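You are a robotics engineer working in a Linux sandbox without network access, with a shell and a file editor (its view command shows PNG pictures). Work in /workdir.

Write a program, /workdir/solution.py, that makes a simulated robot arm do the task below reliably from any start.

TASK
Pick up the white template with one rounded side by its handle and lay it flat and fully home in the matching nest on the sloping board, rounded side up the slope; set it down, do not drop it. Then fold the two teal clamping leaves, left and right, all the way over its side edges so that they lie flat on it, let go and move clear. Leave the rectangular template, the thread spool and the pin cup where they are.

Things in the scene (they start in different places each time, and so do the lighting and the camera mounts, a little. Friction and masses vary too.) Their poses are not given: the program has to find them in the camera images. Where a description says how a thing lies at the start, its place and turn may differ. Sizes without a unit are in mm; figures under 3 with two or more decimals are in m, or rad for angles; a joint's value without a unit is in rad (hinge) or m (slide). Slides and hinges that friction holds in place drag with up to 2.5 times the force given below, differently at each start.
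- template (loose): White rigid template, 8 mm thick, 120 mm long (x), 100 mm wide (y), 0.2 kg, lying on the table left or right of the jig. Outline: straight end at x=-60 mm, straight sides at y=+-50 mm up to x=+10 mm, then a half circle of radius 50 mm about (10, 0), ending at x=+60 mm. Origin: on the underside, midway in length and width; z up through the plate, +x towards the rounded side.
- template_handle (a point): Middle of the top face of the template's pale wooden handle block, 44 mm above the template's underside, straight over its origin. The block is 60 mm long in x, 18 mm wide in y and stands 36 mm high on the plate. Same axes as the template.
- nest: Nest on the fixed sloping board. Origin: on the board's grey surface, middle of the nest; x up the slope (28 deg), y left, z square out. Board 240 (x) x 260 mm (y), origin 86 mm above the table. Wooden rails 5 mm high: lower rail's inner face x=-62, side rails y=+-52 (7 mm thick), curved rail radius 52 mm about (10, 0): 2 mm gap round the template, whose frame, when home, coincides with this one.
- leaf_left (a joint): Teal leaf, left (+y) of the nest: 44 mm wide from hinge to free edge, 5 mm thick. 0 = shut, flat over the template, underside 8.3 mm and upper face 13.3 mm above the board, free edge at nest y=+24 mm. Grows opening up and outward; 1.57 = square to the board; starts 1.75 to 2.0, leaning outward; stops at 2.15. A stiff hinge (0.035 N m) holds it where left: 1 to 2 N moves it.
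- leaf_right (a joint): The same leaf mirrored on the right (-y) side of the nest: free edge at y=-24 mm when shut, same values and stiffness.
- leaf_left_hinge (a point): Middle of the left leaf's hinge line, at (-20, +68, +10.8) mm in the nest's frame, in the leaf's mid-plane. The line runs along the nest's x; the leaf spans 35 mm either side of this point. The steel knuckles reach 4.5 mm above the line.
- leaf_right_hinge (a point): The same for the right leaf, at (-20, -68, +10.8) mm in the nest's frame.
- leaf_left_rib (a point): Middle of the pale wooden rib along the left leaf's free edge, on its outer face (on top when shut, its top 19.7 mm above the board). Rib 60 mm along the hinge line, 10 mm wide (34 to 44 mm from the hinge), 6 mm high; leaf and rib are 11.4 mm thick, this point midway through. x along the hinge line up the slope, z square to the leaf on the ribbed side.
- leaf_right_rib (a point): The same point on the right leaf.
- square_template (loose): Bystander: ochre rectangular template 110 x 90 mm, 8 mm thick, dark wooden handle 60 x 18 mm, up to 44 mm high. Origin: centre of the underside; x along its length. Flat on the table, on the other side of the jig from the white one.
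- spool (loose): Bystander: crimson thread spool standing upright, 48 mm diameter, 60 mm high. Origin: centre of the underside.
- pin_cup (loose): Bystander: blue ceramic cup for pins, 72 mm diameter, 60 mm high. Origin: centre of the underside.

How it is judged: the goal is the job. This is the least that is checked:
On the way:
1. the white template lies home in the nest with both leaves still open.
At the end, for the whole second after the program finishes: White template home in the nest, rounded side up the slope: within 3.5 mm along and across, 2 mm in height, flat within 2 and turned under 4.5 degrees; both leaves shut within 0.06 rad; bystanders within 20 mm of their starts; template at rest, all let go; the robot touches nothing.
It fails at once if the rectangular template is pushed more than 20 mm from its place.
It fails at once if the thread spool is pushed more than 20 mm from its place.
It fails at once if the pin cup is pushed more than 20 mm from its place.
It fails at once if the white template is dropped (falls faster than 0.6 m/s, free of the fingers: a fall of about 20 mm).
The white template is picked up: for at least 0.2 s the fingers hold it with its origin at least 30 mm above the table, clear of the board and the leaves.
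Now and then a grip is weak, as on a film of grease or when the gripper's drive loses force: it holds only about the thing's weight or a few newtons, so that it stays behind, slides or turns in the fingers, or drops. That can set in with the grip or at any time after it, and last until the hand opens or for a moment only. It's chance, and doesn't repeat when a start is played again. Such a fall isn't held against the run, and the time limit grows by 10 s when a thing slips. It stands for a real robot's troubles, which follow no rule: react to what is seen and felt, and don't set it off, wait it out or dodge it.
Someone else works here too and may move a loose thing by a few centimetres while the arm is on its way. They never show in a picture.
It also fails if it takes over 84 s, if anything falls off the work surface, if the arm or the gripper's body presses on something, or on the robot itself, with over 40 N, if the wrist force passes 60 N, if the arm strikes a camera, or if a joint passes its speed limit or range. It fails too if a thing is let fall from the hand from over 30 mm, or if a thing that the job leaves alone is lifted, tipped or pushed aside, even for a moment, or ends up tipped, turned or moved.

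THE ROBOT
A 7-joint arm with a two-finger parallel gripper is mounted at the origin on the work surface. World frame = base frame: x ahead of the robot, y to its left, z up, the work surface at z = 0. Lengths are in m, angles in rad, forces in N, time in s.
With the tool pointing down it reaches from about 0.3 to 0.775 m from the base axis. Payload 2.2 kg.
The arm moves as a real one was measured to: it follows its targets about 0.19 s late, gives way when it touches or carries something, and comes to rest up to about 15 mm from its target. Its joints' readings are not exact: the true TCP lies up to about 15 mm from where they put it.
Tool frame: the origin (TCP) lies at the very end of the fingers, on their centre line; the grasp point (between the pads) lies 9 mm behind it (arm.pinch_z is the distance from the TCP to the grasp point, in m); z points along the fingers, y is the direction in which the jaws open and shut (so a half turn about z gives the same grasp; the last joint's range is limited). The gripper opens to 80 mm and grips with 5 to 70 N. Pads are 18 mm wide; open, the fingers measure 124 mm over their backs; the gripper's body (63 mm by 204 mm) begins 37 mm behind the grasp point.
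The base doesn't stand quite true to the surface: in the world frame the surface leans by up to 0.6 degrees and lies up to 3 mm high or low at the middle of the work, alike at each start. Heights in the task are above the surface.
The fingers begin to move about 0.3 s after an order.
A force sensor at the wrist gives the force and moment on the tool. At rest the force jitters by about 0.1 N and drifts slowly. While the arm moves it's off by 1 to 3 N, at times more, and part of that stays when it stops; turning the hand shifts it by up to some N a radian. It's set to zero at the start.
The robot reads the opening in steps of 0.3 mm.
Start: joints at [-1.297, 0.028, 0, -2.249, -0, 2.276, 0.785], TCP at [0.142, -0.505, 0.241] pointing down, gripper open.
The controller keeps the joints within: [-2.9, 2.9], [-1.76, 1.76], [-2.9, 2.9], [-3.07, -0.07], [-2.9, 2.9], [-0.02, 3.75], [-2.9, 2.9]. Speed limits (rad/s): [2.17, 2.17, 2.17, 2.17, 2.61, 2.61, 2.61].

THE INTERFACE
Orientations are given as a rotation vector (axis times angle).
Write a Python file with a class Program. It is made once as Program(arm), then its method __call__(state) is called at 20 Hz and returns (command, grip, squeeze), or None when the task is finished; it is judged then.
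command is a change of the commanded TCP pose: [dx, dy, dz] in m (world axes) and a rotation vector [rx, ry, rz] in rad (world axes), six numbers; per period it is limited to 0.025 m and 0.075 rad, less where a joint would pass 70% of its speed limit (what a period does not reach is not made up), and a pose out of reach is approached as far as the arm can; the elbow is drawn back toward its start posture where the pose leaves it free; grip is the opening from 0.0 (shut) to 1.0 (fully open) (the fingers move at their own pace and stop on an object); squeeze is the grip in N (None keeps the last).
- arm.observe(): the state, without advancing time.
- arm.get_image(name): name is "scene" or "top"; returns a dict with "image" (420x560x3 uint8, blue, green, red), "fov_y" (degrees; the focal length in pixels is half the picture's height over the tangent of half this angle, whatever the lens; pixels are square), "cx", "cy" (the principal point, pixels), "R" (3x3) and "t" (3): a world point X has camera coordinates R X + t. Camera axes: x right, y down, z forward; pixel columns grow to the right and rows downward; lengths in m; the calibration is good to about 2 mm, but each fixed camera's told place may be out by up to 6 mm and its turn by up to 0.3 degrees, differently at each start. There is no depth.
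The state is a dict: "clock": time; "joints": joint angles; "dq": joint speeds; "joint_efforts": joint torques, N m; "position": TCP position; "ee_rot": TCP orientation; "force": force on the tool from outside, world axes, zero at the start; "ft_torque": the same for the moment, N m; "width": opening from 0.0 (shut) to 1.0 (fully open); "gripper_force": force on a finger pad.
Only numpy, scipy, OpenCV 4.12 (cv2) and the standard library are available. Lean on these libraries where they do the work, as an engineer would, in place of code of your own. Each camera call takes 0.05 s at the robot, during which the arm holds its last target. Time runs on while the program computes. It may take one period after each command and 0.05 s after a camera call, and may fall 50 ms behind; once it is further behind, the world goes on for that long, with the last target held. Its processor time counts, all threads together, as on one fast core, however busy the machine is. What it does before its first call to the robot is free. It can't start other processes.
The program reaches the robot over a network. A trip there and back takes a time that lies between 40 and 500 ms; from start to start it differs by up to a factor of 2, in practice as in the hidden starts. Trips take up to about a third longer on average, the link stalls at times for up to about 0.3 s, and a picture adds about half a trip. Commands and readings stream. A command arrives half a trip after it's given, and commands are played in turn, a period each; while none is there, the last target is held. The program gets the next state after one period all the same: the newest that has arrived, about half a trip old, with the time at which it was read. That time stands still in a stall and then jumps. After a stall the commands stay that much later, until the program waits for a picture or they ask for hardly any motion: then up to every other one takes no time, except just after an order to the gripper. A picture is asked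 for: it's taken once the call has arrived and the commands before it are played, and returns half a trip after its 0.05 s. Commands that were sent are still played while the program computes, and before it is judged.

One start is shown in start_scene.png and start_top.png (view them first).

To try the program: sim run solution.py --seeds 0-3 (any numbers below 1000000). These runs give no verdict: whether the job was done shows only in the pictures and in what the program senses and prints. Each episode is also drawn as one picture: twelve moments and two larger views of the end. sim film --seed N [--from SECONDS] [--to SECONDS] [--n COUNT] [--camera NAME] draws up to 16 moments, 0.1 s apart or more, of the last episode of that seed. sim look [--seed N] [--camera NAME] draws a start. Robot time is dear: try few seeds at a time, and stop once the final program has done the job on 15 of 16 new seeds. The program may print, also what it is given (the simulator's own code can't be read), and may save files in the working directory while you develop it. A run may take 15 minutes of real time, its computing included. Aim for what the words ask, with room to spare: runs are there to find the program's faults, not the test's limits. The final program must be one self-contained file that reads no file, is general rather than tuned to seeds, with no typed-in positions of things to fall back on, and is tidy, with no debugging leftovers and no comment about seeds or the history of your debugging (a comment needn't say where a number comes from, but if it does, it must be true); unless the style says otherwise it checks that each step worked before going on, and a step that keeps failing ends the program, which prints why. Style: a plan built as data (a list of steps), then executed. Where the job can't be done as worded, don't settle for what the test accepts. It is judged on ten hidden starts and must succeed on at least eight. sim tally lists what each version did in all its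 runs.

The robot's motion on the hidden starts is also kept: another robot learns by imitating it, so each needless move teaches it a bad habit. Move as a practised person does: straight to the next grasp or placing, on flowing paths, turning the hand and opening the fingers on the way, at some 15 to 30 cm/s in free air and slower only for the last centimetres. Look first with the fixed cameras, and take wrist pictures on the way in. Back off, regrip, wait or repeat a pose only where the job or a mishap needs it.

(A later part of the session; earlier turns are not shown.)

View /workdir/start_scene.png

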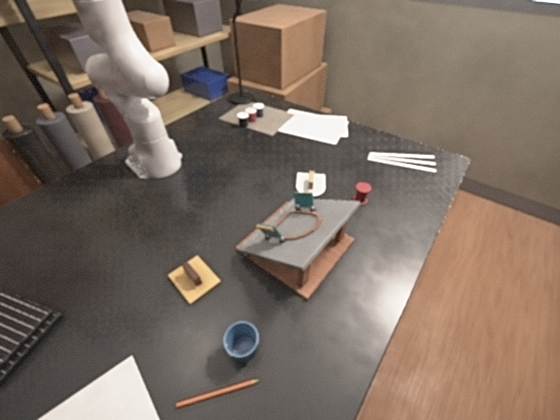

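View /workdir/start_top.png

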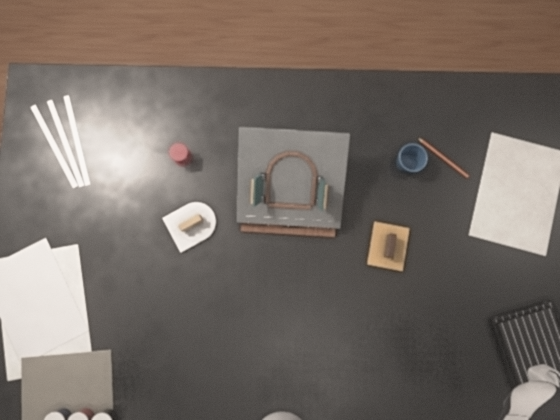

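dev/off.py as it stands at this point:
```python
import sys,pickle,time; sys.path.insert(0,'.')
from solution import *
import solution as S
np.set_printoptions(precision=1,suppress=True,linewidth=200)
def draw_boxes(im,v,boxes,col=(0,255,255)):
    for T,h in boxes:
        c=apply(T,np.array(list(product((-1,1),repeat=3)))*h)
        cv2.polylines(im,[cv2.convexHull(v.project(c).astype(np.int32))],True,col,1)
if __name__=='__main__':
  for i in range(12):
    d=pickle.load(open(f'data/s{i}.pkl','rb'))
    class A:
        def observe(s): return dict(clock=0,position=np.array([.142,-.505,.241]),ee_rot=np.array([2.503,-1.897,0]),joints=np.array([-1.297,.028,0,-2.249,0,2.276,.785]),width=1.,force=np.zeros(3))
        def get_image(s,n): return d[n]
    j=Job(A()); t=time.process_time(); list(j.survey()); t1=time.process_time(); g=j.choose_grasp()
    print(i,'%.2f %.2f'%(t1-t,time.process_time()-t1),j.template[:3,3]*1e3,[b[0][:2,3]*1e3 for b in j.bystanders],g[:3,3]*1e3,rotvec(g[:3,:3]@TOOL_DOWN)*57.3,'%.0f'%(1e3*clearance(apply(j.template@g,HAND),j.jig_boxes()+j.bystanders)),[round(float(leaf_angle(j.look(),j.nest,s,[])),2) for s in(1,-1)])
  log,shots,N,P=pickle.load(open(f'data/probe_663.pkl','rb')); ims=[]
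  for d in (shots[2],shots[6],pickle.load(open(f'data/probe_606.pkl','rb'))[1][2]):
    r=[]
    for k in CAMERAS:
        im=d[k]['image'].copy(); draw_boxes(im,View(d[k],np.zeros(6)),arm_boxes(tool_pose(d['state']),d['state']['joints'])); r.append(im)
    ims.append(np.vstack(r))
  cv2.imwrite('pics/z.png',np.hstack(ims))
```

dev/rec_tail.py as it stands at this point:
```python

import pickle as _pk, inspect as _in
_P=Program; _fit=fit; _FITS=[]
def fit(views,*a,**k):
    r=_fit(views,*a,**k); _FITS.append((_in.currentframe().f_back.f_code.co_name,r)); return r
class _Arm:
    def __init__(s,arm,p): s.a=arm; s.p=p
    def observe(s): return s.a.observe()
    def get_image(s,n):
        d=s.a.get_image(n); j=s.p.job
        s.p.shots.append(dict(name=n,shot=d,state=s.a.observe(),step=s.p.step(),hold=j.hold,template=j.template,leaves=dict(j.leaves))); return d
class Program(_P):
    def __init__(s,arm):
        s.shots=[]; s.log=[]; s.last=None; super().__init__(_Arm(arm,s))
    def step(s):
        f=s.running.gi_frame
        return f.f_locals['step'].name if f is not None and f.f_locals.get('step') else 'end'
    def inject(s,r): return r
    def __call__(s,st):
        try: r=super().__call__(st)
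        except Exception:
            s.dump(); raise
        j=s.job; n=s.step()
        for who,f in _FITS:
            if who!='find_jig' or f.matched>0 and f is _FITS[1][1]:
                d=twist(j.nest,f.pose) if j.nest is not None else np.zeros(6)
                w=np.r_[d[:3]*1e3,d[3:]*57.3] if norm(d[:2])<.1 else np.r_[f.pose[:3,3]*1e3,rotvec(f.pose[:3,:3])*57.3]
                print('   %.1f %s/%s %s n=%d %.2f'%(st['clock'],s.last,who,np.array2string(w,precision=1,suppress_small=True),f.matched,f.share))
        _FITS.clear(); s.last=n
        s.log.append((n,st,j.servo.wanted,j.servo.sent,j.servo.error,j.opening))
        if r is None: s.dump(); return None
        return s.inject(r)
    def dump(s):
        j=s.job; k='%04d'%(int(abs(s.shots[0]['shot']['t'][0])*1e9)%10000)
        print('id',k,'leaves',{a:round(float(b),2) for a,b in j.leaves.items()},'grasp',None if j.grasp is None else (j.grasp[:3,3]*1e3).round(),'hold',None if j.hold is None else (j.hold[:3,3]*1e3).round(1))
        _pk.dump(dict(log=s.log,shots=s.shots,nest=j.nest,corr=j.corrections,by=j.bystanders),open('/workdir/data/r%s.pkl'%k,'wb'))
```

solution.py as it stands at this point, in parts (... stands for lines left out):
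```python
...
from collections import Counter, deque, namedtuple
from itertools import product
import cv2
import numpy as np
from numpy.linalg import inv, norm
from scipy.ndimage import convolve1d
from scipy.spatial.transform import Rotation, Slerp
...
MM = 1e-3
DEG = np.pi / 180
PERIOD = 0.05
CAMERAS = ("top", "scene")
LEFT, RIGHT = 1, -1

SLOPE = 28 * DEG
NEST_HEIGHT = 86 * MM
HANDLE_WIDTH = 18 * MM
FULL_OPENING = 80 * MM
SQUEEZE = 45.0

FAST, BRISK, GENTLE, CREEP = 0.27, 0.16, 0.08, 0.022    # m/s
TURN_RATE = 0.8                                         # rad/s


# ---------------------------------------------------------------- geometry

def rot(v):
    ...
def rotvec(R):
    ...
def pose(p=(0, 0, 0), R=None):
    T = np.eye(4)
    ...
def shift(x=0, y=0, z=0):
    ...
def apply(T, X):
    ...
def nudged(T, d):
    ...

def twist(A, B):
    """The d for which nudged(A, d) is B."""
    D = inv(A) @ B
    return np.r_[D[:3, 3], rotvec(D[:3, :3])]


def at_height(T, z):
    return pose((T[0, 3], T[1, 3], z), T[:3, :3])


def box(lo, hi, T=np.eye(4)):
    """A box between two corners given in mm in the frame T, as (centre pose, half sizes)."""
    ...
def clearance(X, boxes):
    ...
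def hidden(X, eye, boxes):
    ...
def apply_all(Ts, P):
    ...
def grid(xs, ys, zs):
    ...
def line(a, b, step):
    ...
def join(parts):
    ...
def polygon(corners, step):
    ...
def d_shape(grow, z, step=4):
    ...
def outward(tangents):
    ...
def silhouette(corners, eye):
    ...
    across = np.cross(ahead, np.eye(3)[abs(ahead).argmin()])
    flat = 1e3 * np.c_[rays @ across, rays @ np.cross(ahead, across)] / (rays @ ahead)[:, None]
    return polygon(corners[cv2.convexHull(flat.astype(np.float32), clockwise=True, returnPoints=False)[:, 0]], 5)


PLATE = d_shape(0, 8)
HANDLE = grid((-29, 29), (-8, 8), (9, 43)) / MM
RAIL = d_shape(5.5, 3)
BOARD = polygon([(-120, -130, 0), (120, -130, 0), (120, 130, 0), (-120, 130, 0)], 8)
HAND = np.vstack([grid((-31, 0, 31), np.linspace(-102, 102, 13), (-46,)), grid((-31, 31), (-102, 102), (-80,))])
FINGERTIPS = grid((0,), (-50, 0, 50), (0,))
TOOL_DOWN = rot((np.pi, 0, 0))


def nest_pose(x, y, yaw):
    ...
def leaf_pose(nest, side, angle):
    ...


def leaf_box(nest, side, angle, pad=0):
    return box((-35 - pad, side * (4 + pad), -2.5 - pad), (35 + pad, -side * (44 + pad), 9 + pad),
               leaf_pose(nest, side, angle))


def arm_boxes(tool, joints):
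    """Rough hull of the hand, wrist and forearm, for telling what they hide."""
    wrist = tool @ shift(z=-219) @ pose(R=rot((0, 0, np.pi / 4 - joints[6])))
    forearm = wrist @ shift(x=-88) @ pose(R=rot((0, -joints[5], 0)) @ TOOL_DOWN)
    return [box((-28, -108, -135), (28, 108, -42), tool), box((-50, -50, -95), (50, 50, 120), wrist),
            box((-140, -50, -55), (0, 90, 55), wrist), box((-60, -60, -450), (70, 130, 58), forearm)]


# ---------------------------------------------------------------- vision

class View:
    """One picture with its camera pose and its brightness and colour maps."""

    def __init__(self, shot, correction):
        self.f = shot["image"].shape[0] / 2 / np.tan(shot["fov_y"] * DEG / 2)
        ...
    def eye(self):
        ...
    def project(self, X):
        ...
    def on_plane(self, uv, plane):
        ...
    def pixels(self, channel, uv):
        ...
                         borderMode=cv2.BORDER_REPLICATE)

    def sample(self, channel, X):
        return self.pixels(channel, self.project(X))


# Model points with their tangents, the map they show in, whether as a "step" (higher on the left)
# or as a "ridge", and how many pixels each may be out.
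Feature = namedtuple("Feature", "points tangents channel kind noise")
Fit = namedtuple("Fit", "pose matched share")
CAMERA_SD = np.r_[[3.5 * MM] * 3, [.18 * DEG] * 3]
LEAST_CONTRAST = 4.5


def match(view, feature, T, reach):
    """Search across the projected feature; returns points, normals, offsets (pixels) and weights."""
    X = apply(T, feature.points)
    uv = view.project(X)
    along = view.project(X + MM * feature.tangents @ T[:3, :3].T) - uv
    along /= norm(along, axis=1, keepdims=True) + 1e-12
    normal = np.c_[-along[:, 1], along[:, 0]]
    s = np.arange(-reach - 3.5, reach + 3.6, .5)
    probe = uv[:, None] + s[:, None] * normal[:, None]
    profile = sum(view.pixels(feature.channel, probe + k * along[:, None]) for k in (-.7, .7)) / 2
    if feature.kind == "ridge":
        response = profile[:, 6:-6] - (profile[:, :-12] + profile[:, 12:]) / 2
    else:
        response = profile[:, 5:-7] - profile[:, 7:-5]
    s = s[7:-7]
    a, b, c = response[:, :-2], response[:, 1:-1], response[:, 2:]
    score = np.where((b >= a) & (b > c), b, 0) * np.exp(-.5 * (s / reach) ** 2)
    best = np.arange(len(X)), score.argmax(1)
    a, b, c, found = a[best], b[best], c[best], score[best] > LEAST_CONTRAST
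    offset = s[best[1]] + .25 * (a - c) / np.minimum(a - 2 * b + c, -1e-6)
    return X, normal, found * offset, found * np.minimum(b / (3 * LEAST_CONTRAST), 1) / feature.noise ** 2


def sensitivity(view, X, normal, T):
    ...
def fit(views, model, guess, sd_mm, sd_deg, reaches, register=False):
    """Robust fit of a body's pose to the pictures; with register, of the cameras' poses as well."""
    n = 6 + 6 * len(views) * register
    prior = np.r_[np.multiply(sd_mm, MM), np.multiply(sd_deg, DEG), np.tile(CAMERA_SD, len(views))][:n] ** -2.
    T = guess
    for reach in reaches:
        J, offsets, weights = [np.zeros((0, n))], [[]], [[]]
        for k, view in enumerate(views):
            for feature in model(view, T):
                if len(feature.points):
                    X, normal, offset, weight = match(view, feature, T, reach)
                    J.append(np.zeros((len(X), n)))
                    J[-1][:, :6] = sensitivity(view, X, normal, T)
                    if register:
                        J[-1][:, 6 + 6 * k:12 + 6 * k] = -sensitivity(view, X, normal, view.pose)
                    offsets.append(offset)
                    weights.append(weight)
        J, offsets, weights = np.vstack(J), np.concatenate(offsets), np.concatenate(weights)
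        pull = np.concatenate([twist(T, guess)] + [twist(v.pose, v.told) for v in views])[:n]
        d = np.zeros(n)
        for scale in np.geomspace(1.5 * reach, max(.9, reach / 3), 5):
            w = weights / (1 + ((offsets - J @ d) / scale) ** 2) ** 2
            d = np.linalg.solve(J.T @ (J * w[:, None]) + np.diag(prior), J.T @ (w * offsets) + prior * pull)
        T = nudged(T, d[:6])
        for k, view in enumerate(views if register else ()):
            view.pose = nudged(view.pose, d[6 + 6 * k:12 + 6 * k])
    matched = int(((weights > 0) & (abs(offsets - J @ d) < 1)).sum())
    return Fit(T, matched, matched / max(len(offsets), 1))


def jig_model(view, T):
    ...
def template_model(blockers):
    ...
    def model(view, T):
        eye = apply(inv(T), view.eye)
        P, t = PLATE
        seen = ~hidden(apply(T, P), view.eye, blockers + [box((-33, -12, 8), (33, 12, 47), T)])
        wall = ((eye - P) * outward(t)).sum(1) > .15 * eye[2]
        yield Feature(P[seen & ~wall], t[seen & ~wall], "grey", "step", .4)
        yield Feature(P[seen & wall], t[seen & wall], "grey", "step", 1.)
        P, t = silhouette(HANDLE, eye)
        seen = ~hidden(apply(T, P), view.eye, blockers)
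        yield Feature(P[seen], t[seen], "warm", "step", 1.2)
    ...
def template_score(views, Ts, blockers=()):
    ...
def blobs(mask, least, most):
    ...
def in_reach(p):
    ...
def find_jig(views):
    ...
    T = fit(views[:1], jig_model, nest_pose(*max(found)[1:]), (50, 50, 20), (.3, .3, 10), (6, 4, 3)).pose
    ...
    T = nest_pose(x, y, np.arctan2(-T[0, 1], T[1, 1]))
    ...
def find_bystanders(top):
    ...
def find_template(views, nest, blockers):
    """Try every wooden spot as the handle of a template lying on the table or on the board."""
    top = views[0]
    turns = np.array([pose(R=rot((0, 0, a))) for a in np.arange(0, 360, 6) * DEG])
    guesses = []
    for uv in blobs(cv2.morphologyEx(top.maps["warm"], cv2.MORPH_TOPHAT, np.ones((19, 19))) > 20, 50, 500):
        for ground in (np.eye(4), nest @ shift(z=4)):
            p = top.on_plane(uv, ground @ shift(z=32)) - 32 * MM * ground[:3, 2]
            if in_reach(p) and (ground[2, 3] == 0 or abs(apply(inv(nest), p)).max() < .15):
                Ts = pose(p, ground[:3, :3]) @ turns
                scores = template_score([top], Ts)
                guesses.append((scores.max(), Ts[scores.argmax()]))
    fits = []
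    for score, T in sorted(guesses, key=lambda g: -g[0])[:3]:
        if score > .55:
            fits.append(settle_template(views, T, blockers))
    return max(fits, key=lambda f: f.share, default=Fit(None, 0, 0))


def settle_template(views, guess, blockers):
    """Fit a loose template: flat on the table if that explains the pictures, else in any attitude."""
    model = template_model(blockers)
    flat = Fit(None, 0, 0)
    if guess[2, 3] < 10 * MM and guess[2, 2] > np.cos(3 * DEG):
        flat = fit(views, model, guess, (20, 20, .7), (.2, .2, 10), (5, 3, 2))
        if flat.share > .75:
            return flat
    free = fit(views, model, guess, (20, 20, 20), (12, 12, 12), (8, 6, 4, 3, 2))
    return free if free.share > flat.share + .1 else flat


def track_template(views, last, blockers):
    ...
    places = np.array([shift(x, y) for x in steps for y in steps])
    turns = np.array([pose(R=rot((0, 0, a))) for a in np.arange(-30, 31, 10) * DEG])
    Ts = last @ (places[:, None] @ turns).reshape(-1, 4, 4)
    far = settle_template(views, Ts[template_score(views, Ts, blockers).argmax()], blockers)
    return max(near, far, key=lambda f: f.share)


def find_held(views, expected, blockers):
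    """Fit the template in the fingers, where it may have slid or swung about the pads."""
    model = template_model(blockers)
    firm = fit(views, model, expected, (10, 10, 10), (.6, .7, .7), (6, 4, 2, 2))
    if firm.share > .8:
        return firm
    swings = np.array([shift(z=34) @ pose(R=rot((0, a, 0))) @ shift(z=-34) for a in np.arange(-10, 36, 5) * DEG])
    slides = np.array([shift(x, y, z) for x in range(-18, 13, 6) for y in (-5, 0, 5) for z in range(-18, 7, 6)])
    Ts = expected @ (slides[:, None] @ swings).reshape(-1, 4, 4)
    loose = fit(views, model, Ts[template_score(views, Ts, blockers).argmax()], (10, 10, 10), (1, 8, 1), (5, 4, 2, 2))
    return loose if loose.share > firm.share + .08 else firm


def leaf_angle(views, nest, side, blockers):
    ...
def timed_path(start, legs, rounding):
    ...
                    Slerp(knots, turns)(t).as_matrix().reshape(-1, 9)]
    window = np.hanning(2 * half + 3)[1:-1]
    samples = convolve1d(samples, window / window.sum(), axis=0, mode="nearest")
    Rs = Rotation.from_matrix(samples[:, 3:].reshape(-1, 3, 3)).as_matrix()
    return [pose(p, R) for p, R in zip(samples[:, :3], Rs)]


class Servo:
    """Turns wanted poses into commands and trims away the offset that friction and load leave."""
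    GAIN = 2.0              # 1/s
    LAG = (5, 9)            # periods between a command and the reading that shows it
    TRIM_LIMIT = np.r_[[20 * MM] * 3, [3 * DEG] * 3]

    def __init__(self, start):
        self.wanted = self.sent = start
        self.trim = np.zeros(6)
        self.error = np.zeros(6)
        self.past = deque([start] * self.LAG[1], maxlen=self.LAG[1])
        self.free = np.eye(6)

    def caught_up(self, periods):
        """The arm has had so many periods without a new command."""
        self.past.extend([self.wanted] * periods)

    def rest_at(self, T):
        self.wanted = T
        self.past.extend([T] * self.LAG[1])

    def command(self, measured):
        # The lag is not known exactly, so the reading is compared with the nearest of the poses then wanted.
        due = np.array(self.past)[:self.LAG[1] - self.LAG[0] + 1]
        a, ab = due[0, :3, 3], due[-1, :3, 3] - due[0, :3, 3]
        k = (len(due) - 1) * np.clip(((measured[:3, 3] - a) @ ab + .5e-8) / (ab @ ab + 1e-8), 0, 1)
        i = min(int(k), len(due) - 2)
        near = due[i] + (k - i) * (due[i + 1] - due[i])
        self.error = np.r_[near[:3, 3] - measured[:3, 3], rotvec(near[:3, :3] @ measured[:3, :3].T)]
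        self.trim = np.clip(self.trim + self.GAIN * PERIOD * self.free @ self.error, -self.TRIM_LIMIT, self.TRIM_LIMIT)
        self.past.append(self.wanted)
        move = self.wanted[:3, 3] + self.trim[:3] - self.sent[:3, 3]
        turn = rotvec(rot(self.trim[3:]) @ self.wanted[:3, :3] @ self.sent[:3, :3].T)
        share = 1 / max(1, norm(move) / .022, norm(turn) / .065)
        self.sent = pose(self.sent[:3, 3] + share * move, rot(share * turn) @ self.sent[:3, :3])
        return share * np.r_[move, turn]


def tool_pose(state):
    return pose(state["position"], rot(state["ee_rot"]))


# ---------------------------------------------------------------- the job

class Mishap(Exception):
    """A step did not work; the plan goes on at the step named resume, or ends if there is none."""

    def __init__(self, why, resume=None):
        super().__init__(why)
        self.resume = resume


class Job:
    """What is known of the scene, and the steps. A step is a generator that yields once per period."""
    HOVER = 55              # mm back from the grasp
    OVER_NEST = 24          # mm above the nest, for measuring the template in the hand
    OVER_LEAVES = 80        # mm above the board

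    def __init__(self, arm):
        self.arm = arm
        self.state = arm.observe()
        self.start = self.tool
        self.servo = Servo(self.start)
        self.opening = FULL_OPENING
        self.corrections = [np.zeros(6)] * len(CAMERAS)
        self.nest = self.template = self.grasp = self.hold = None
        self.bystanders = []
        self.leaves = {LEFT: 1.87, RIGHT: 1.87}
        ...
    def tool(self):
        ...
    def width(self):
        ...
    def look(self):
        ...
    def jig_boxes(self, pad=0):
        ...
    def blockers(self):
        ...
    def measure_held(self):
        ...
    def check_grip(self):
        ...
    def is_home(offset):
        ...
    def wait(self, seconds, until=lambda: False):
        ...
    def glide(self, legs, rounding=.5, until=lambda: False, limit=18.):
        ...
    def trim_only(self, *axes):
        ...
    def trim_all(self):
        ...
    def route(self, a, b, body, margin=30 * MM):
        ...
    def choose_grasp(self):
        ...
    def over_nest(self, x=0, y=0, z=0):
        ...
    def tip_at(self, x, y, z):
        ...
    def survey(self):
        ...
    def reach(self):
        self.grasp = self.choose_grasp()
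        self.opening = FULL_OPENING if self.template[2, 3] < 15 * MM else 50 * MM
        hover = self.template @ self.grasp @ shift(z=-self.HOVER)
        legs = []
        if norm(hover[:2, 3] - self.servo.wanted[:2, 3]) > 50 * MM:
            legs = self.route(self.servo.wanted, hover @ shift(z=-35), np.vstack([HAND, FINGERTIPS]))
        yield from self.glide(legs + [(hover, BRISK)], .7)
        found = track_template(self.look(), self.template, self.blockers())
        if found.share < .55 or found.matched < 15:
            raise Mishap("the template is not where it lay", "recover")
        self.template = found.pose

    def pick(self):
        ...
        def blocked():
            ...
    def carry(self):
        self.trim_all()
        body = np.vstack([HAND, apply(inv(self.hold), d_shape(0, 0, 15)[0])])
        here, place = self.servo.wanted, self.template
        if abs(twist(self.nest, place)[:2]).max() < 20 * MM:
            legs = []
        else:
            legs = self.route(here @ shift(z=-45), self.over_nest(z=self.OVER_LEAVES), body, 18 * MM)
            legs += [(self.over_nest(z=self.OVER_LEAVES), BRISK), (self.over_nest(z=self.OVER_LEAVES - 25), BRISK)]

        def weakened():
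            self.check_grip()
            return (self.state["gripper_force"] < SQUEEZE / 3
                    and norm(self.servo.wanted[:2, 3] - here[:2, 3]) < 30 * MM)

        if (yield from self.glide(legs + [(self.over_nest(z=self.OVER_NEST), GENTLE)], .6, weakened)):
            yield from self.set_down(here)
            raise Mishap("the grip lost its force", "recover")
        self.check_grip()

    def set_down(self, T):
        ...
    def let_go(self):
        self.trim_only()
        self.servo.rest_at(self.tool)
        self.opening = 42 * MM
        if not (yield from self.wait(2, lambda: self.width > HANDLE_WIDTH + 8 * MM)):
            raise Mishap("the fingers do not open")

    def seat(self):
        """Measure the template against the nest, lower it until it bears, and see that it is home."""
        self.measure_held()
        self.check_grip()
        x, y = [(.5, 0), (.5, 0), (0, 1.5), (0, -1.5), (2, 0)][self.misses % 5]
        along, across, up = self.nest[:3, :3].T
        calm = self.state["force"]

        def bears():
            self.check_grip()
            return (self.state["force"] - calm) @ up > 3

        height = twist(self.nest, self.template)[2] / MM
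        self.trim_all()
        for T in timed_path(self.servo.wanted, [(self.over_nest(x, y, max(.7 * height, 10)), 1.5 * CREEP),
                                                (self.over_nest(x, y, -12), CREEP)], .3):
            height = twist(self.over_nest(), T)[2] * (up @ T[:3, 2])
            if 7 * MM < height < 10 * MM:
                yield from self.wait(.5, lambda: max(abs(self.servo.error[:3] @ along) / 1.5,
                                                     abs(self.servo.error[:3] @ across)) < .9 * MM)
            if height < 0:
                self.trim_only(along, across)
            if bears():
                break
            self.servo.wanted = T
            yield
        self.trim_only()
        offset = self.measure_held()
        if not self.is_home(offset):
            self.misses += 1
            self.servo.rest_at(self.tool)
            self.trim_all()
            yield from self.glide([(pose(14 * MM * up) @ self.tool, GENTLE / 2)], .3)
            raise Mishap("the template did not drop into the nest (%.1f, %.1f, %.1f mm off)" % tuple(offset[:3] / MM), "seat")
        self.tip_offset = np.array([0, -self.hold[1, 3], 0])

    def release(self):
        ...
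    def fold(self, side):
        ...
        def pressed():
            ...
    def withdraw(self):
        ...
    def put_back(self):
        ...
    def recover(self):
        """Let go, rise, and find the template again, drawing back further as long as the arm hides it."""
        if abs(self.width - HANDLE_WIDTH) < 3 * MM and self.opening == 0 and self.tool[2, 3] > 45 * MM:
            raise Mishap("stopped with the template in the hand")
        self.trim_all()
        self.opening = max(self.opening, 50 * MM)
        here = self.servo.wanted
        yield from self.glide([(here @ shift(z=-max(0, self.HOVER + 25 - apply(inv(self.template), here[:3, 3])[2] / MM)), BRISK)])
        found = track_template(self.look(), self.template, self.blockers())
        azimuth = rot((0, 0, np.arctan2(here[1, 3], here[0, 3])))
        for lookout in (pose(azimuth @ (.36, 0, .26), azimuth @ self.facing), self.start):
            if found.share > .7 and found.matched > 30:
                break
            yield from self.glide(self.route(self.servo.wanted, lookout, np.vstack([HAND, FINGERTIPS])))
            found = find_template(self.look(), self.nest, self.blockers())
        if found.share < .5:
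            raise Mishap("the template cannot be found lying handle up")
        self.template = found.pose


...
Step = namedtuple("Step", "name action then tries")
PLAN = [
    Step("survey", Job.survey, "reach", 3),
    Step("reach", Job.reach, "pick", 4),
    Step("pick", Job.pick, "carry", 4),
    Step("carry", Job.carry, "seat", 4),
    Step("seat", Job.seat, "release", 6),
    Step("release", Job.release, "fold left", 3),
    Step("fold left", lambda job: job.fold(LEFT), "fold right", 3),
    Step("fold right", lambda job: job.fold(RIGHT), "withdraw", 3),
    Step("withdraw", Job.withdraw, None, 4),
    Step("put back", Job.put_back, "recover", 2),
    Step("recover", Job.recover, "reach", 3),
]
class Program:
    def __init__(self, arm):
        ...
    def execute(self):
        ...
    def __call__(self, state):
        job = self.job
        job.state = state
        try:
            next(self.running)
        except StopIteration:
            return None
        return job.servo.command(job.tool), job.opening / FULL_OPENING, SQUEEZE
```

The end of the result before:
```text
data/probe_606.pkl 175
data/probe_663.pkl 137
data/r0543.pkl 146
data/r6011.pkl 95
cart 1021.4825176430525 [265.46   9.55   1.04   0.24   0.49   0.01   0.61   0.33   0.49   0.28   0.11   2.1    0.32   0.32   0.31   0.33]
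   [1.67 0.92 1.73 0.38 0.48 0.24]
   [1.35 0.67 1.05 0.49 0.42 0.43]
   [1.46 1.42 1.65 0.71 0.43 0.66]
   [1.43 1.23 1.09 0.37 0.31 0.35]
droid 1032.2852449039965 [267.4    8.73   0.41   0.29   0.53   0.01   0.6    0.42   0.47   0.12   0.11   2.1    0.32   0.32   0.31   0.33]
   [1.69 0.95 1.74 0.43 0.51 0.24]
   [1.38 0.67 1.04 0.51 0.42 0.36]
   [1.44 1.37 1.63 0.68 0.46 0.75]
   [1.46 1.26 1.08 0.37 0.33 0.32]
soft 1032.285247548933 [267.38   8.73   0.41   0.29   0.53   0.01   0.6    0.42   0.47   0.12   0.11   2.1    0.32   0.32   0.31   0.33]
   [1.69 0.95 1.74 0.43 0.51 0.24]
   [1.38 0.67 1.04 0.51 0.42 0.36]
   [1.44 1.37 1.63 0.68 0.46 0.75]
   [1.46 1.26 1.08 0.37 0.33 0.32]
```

```bash
cd /workdir; cat > dev/cal.py <<'E'
from off import *
from scipy.optimize import least_squares
from scipy.sparse import lil_matrix
np.set_printoptions(precision=3)
SQ=polygon([(-55,-45,8),(55,-45,8),(55,45,8),(-55,45,8)],5)
def sq_model(bl):
    def m(view,T):
        eye=apply(inv(T),view.eye); P,t=SQ
        seen=~hidden(apply(T,P),view.eye,bl+[box((-33,-12,8),(33,12,47),T)])
        wall=((eye-P)*outward(t)).sum(1)>.15*eye[2]
        yield Feature(P[seen&~wall],t[seen&~wall],'grey','step',.4)
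        yield Feature(P[seen&wall],t[seen&wall],'grey','step',1.)
    return m
OBS=[];X0=[];VS=[]
for i in range(12):
    d=pickle.load(open(f'data/s{i}.pkl','rb')); V=[View(d[k],np.zeros(6)) for k in CAMERAS]
    N=find_jig(V).pose; bl=[box((-120,-130,-14),(120,130,-1),N)]+[leaf_box(N,s,1.87,6) for s in(1,-1)]
    T=find_template(V,N,bl).pose; T=fit(V,template_model(bl),T,(20,20,20),(.2,.2,10),(3,2)).pose
    c=[V[0].on_plane(u,shift(z=8)) for u in blobs(V[0].maps['warm']>50,1100,2200)]; c=[p for p in c if abs(p[1])>.2 and .4<p[0]<.6][0]
    Q=max([fit(V[:1],sq_model(bl),pose((c[0],c[1],0),rot((0,0,a))),(20,20,1),(.2,.2,10),(5,3,2)) for a in np.arange(-90,90,15)*DEG],key=lambda f:f.share).pose
    Q=fit(V,sq_model(bl),Q,(20,20,20),(.2,.2,10),(4,3,2)).pose
    for b,(B,m) in enumerate(((N,jig_model),(T,template_model(bl)),(Q,sq_model(bl)))):
        X0+=[B[0,3],B[1,3],np.arctan2(-B[0,1],B[1,1])]
        for k,v in enumerate(V):
            for fi,f in enumerate(m(v,B)):
                if not len(f.points) or (b==1 and fi==2): continue
                X,n,o,w=match(v,f,B,2); g=w>0
                kind=(0 if fi==0 else 1) if b==0 else 2+fi
                OBS.append((i,b,k,kind,f.points[g],n[g],(v.project(X)+n*o[:,None])[g],np.sqrt(w[g])))
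    X0+=[0]*12; VS.append(V)
G=16
def res(x,raw=False):
    g=x[:G]; out=[]; tab=pose((.55,0,g[0]*1e-3),rot((g[1]*DEG,g[2]*DEG,0)))@shift(x=-550)
    for i,b,k,kind,P,n,uv,w in OBS:
        p=x[G+21*i:G+21*i+21]; B=tab@(nest_pose(*p[:3]) if b==0 else pose((*p[3*b:3*b+2],0),rot((0,0,p[3*b+2]))))
        v=VS[i][k]; C=nudged(v.told,p[9+6*k:15+6*k]*CAMERA_SD)
        P=P+np.array([0,0,{0:g[13],3:g[14]}.get(kind,0)])*1e-3
        c=(apply(B,P)-C[:3,3])@C[:3,:3]; m=c[:,:2]/c[:,2:]; m=m*(1+g[3+k]*(m**2).sum(1,keepdims=True))
        r=((uv-(m*v.f+v.centre+g[5:7]))*n).sum(1)-[g[7+k],g[9+k],g[11+k],g[11+k]][kind]
        out.append(r*w)
    if raw: return out
    return np.concatenate(out+[x[G:].reshape(12,21)[:,9:].ravel()*2,g*.05])
x0=np.r_[np.zeros(G),X0]; n=len(res(x0)); Sp=lil_matrix((n,len(x0))); Sp[:,:G]=1; r0=0
for o in OBS: Sp[r0:r0+len(o[4]),G+21*o[0]:G+21*o[0]+21]=1; r0+=len(o[4])
for i in range(12): Sp[r0+12*i:r0+12*i+12,G+21*i:G+21*i+21]=1
from scipy.optimize._numdiff import approx_derivative
r=least_squares(res,x0,jac=lambda x:approx_derivative(res,x,method='2-point',sparsity=Sp).toarray(),x_scale='jac',loss='soft_l1',f_scale=1.,max_nfev=15)
g=r.x[:G]; sd=np.sqrt(np.diag(np.linalg.pinv(r.jac.T@r.jac)))[:G]
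for nm,a,b in zip('z0 roll pitch ktop kscene du dv railtop railscene boardtop boardscene platetop platescene railz wallz -'.split(),g,sd): print(nm,'%.3f +- %.3f'%(a,b))
print(r.cost,n); c=r.x[G:].reshape(12,21)[:,9:]; print(c.mean(0),c.std(0))
E
time python3 dev/cal.py
```

```text
z0 -0.781 +- 1.791
roll 0.399 +- 0.059
pitch 0.177 +- 0.089
ktop 0.010 +- 0.008
kscene -0.014 +- 0.004
du -0.095 +- 0.243
dv -0.058 +- 0.357
railtop 0.142 +- 0.056
railscene 0.042 +- 0.047
boardtop -0.164 +- 0.090
boardscene 0.109 +- 0.069
platetop 0.267 +- 0.034
platescene 0.579 +- 0.034
railz -0.734 +- 0.181
wallz -0.017 +- 0.354
- -0.000 +- 20.000
453.80580452636707 6958
[ 0.109 -0.088  0.079 -0.003  0.042  0.072  0.035 -0.191  0.109 -0.271 -0.008 -0.177] [0.311 0.342 0.799 0.369 0.381 0.371 0.429 0.467 0.541 0.819 0.332 0.804]

real	0m11.462s
user	0m21.860s
sys	0m0.320s
```

```bash
cd /workdir; python3 - <<'E'
s=open('solution.py').read()
def rep(a,b,n=1):
    global s
    assert s.count(a)>=1,a
    s=s.replace(a,b)
rep('RAIL = d_shape(5.5, 3)','RAIL = d_shape(5.5, 2.5)')
rep('''# or as a "ridge", and how many pixels each may be out.
Feature = namedtuple("Feature", "points tangents channel kind noise")
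Fit = namedtuple("Fit", "pose matched share")''','''# or as a "ridge", how many pixels each may be out, and by how many a bright edge spreads outward.
Feature = namedtuple("Feature", "points tangents channel kind noise bloom", defaults=[0])
# A fitted pose, how many model points each camera bears out, and their share of all that should show.
Fit = namedtuple("Fit", "pose matched share")
NOT_FOUND = Fit(None, np.zeros(len(CAMERAS)), 0)''')
rep("Fit(None, 0, 0)","NOT_FOUND")
rep("np.minimum(a - 2 * b + c, -1e-6)\n","np.minimum(a - 2 * b + c, -1e-6) - feature.bloom\n")
rep("J, offsets, weights = [np.zeros((0, n))], [[]], [[]]","J, offsets, weights, cameras = [np.zeros((0, n))], [[]], [[]], []")
rep("                    weights.append(weight)\n","                    weights.append(weight)\n                    cameras += [k] * len(X)\n")
rep('''    matched = int(((weights > 0) & (abs(offsets - J @ d) < 1)).sum())
    return Fit(T, matched, matched / max(len(offsets), 1))''','''    agree = (weights > 0) & (abs(offsets - J @ d) < 1)
    return Fit(T, np.bincount(np.array(cameras, int), agree, len(views)), agree.sum() / max(len(agree), 1))''')
rep('''"grey", "step", .4)''','''"grey", "step", .4, .35)''')
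rep('''"grey", "step", 1.)''','''"grey", "step", .8, .55)''')
a,b=s.index('def settle_template'),s.index('def find_held')
s=s[:a]+'''def on_table(T):
    return T[2, 3] < 12 * MM and T[2, 2] > np.cos(3 * DEG)


def settle_template(views, guess, blockers, height_sd=3.):
    """Fit a loose template: flat on the table if that explains the pictures, else in any attitude."""
    model = template_model(blockers)
    flat = NOT_FOUND
    if on_table(guess):
        flat = fit(views, model, guess, (20, 20, height_sd), (.3, .3, 10), (5, 3, 2))
        if flat.share > .7:
            return flat
    free = fit(views, model, guess, (20, 20, 20), (12, 12, 12), (8, 6, 4, 3, 2))
    return free if free.share > flat.share + .15 and free.matched.min() >= 15 else flat


def track_template(views, last, blockers):
    """Find a loose template again within some centimetres of where it lay."""
    near = settle_template(views, last, blockers, .5)
    if near.share > .7 and (on_table(near.pose) or not on_table(last)):
        return near
    steps = np.arange(-63, 64, 7)
    places = np.array([shift(x, y) for x in steps for y in steps])
    turns = np.array([pose(R=rot((0, 0, a))) for a in np.arange(-30, 31, 10) * DEG])
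    Ts = last @ (places[:, None] @ turns).reshape(-1, 4, 4)
    far = settle_template(views, Ts[template_score(views, Ts, blockers).argmax()], blockers, .5)
    return max(near, far, key=lambda f: f.share)


'''+s[b:]
rep("found.matched < 15","found.matched.sum() < 15"); rep("found.matched > 30","found.matched.sum() > 30")
# kinematics
a,b=s.index('def arm_boxes'),s.index('# ---------------------------------------------------------------- vision')
s=s[:a]+'''def link_frames(joints):
    frames = [np.eye(4)]
    for (a, d, alpha), q in zip(LINKS, joints):
        frames.append(frames[-1] @ pose((a, 0, 0), rot((alpha * DEG, 0, 0))) @ pose((0, 0, d), rot((0, 0, q))))
    return np.array(frames[1:])


def arm_boxes(tool, joints):
    """Rough hull of the hand, wrist and forearm, for telling what they hide."""
    forearm, wrist = link_frames(joints)[4:6]
    return [box((-26, -108, -135), (26, 108, -42), tool), box((-50, -50, -314), (50, 50, -100), tool),
            box((-52, -55, -50), (88, 55, 90), wrist), box((-60, -60, -450), (70, 130, 58), forearm)]


'''+s[b:]
rep('''FAST, BRISK''','''# The arm's modified Denavit-Hartenberg parameters: a, d (m) and alpha (degrees).
LINKS = [(0, .333, 0), (0, 0, -90), (0, .316, 90), (.0825, 0, 90), (-.0825, .384, -90), (0, 0, 90), (.088, 0, 90)]

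FAST, BRISK''')
a,b=s.index('class Servo'),s.index('def tool_pose')
s=s[:a]+'''class Servo:
    """Turns wanted poses into commands, leading them by what joint friction and the load hold back.

    What that model misses is trimmed away by slow feedback on the pose that the arm reports.
    """
    TOOL_STIFFNESS = np.r_[[270.] * 3, [9.] * 3]                # N/m, N m/rad
    JOINT_STIFFNESS = 10.                                       # N m/rad
    FRICTION = np.array([.25, .5, 0, .6, .33, .48, .25])        # N m
    REVERSAL = .006         # rad over which a joint's friction builds up
    GAIN = 1.3              # 1/s
    LAG = (5, 9)            # periods between a command and the reading that shows it
    TRIM_LIMIT = np.r_[[15 * MM] * 3, [2.5 * DEG] * 3]

    def __init__(self, start):
        self.wanted = self.sent = start
        self.past = deque([start] * self.LAG[1], maxlen=self.LAG[1])
        self.drag = np.zeros(7)
        self.load = self.borne = 0.
        self.lead, self.trim, self.error = np.zeros((3, 6))
        self.free = np.eye(6)

    def caught_up(self, periods):
        """The arm has had so many periods without a new command."""
        self.past.extend([self.wanted] * periods)

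    def rest_at(self, T):
        self.wanted = T
        self.caught_up(self.LAG[1])

    def update_lead(self, state, step):
        frames = link_frames(state["joints"])
        axes = frames[:, :3, 2]
        J = np.c_[np.cross(axes, state["position"] - frames[:, :3, 3]), axes].T
        elbow = PERIOD * state["dq"]
        turned = elbow + np.linalg.pinv(J) @ (step - J @ elbow)
        self.drag = np.clip(self.drag + turned / self.REVERSAL, -1, 1)
        self.borne += .3 * (self.load - self.borne)
        K = J.T @ (self.TOOL_STIFFNESS[:, None] * J) + self.JOINT_STIFFNESS * np.eye(7)
        self.lead += .6 * (J @ np.linalg.solve(K, self.FRICTION * self.drag + self.borne * J[2]) - self.lead)

    def update_trim(self, measured):
        # The lag is not known exactly, so the reading is compared with the nearest of the poses then wanted.
        due = np.array(self.past)[:self.LAG[1] - self.LAG[0] + 1]
        a, ab = due[0, :3, 3], due[-1, :3, 3] - due[0, :3, 3]
        k = (len(due) - 1) * np.clip(((measured[:3, 3] - a) @ ab + .5e-8) / (ab @ ab + 1e-8), 0, 1)
        i = min(int(k), len(due) - 2)
        self.error = difference(measured, due[i] + (k - i) * (due[i + 1] - due[i]))
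        speed = norm(ab) / (len(due) - 1) / PERIOD
        self.trim += self.GAIN * PERIOD / (1 + (speed / GENTLE) ** 2) * self.free @ self.error
        self.trim = np.clip(self.trim * (1 - PERIOD * speed / FAST), -self.TRIM_LIMIT, self.TRIM_LIMIT)

    def command(self, state):
        self.update_lead(state, difference(self.past[-1], self.wanted))
        self.update_trim(tool_pose(state))
        self.past.append(self.wanted)
        d = difference(self.sent, displaced(self.wanted, self.lead + self.trim))
        d /= max(1, norm(d[:3]) / .022, norm(d[3:]) / .065)
        self.sent = displaced(self.sent, d)
        return d


'''+s[b:]
rep('''def at_height''','''def displaced(T, d):
    """T moved by d = (translation, rotation vector), given in world axes."""
    return pose(T[:3, 3] + d[:3], rot(d[3:]) @ T[:3, :3])


def difference(A, B):
    """The d for which displaced(A, d) is B."""
    return np.r_[B[:3, 3] - A[:3, 3], rotvec(B[:3, :3] @ A[:3, :3].T)]


def at_height''')
rep("job.servo.command(job.tool)","job.servo.command(state)")
rep("SQUEEZE = 45.0","TEMPLATE_WEIGHT = 2.0   # N\nSQUEEZE = 45.0          # N")
rep('''        self.trim_all()
        body = np''','''        self.trim_all()
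        self.servo.load = TEMPLATE_WEIGHT
        body = np''')
rep('''        self.opening = 42 * MM
''','''        self.servo.load = 0
        self.opening = 42 * MM
''')
rep('''        self.opening = max(self.opening, 50 * MM)
''','''        self.servo.load = 0
        self.opening = max(self.opening, 50 * MM)
''')
open('solution.py','w').write(s)
E
sed -i 's/f.matched>0 and //; s/n=%d %.2f/n=%s %.2f/' dev/rec_tail.py
cat > dev/held.py <<'E'
from off import *
def pairs(d):
    sh=d['shots']; return [(sh[i],sh[i+1]) for i in range(0,len(sh)-1,2)]
def setup(d,p,corr):
    class A:
        k=0
        def observe(s): return p[s.k]['state']
        def get_image(s,n): s.k=CAMERAS.index(n); return p[s.k]['shot']
    j=Job(A()); j.nest=d['nest']; j.corrections=corr; j.bystanders=d['by']; j.hold=p[0]['hold']; j.template=p[0]['template']; j.leaves=p[0]['leaves']
    return j
def redo(d):
    V=[View(s['shot'],np.zeros(6)) for s in d['shots'][:2]]; d['nest']=find_jig(V).pose; return [twist(v.told,v.pose) for v in V]
def draw(V,model,T,size=64,z=6):
    out=[]
    for v in V:
        o=v.project(T[:3,3]+T[:3,2]*.01)-size/2
        im=cv2.warpAffine(v.img,np.array([[z,0,-o[0]*z],[0,z,-o[1]*z]]),(size*z,)*2,flags=cv2.INTER_CUBIC)
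        for f in model(v,T):
            if not len(f.points): continue
            X,n,off,w=match(v,f,T,2); uv=v.project(X)
            for a,b,ww in zip(uv,uv+n*off[:,None],w):
                P=lambda a:tuple(((a-o)*z*16).astype(int))
                cv2.circle(im,P(a),20,(0,255,0) if ww>0 else (0,0,255),-1,cv2.LINE_AA,4); cv2.line(im,P(a),P(b),(255,0,0),1,cv2.LINE_AA,4)
        out.append(im)
    return np.vstack(out)
_i=View.__init__
def init(s,shot,c): _i(s,shot,c); s.img=shot['image']
View.__init__=init
sc=np.r_[[1e3]*3,[57.3]*3]
if __name__=='__main__':
  ims=[]
  for name in sys.argv[1:]:
    d=pickle.load(open(f'data/r{name}.pkl','rb')); corr=redo(d); H0=None
    for p in pairs(d):
        if p[0]['step'] not in('seat','release'): continue
        j=setup(d,p,corr); H0=j.hold if H0 is None else H0
        V=j.look()
        if p[0]['step']=='seat':
            for v in V: v.pose=j.tool@inv(v.tool)@v.pose
            f=find_held(V,j.tool@inv(H0),j.blockers())
        else: f=fit(V,template_model(j.blockers()),j.nest,(5,5,5),(1.5,1.5,2),(4,3,2))
        print(name,p[0]['step'],twist(j.nest,f.pose)*sc,'vs first hold',twist(j.tool@inv(H0),f.pose)*sc,f.matched,'%.2f'%f.share,'Fz %.1f'%(j.state['force']@j.nest[:3,2]))
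        ims.append(draw(V,template_model(j.blockers()),f.pose))
  ims=(ims+[ims[0]*0]*10)[:10]
  cv2.imwrite('pics/z.png',np.vstack([np.hstack(ims[:5]),np.hstack(ims[5:])]))
E
python3 dev/held.py 6011; python3 dev/off.py | cut -c1-45
```

```text
6011 seat [-1.9 -2.7 25.2 -0.4  1.2 -0.6] vs first hold [-4.   1.5  0.3  0.4  1.2 -0.3] [33. 67.] 0.87 Fz -1.5
6011 seat [ 2.2 -1.9  4.8 -0.9 -2.2  0.6] vs first hold [-2.6  0.3 -0.   0.6  1.  -0.1] [48. 64.] 0.91 Fz 4.3
6011 seat [ 7.  -1.9  8.5 -0.8 -2.9  0.7] vs first hold [-3.4  0.2 -1.   0.8  0.9 -0.1] [47. 55.] 0.82 Fz -1.5
6011 seat [-1.8 -2.   4.9 -1.6 -1.9  0.6] vs first hold [-2.9  0.4 -0.2  0.5  1.  -0.1] [45. 63.] 0.92 Fz 4.7
6011 seat [ 1.2 -1.4 19.1 -1.7 -1.9  0.4] vs first hold [-2.1  0.1 -0.4  0.4  1.6 -0.2] [45. 66.] 0.87 Fz -1.6
6011 seat [-7.6  2.5  9.3 -0.9 -1.3  0.8] vs first hold [-3.5  0.1  0.3  0.8  1.2 -0.2] [46. 66.] 0.90 Fz 4.9
6011 seat [-2.7  3.2 19.  -1.1 -1.6  0.7] vs first hold [-2.2  0.  -0.5  0.6  1.  -0.3] [45. 63.] 0.85 Fz -1.5
6011 seat [-4.8 -1.2  8.7 -1.5 -1.   1.2] vs first hold [-3.7  0.7 -0.1  0.8  1.7 -0.1] [43. 60.] 0.87 Fz 7.1
6011 seat [ 0.3 -1.4 12.7 -1.3 -2.3  1.3] vs first hold [-3.4  0.6 -0.1  1.   1.  -0.1] [45. 57.] 0.84 Fz -1.7
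6011 seat [-4.  -1.3  9.6 -2.1 -1.4  1.2] vs first hold [-3.1  0.5 -0.2  0.8  1.4 -0.1] [44. 62.] 0.88 Fz 3.9
6011 seat [-1.7 -2.  18.8 -1.9 -1.7  1.3] vs first hold [-2.5  0.1 -0.2  1.1  1.6 -0. ] [45. 61.] 0.84 Fz -2.0
6011 seat [-6.4  1.4  9.5 -1.9 -1.3  1.2] vs first hold [-3.9  0.2  0.1  0.9  1.4 -0.2] [42. 64.] 0.90 Fz 5.3
0 0.10 0.00 [488.5 389.4   6.5] [array([696.4
1 0.09 0.01 [523.5 294.2   2.6] [array([697.7
2 0.09 0.00 [528.8 315.4   3.8] [array([700.9
3 0.09 0.00 [526.9 284.2   3. ] [array([658. 
4 0.09 0.00 [525.2 310.    3.2] [array([685.7
5 0.09 0.00 [ 497.6 -348.6   -1.1] [array([68
6 0.09 0.00 [ 546.5 -351.4    4.5] [array([68
7 0.09 0.00 [515.  358.3   1.8] [array([698.4
8 0.12 0.00 [ 495.4 -329.5    4.3] [array([69
9 0.09 0.00 [ 541.2 -279.5   -1.4] [array([66
10 0.09 0.00 [469.  308.3   2.1] [array([664.
11 0.09 0.00 [ 470.3 -323.7    1.8] [array([6
```

View /workdir/pics/z.png

```bash
cd /workdir; python3 dev/held.py 6011 >/dev/null; cp pics/z.png pics/h.png
```

View /workdir/pics/h.png

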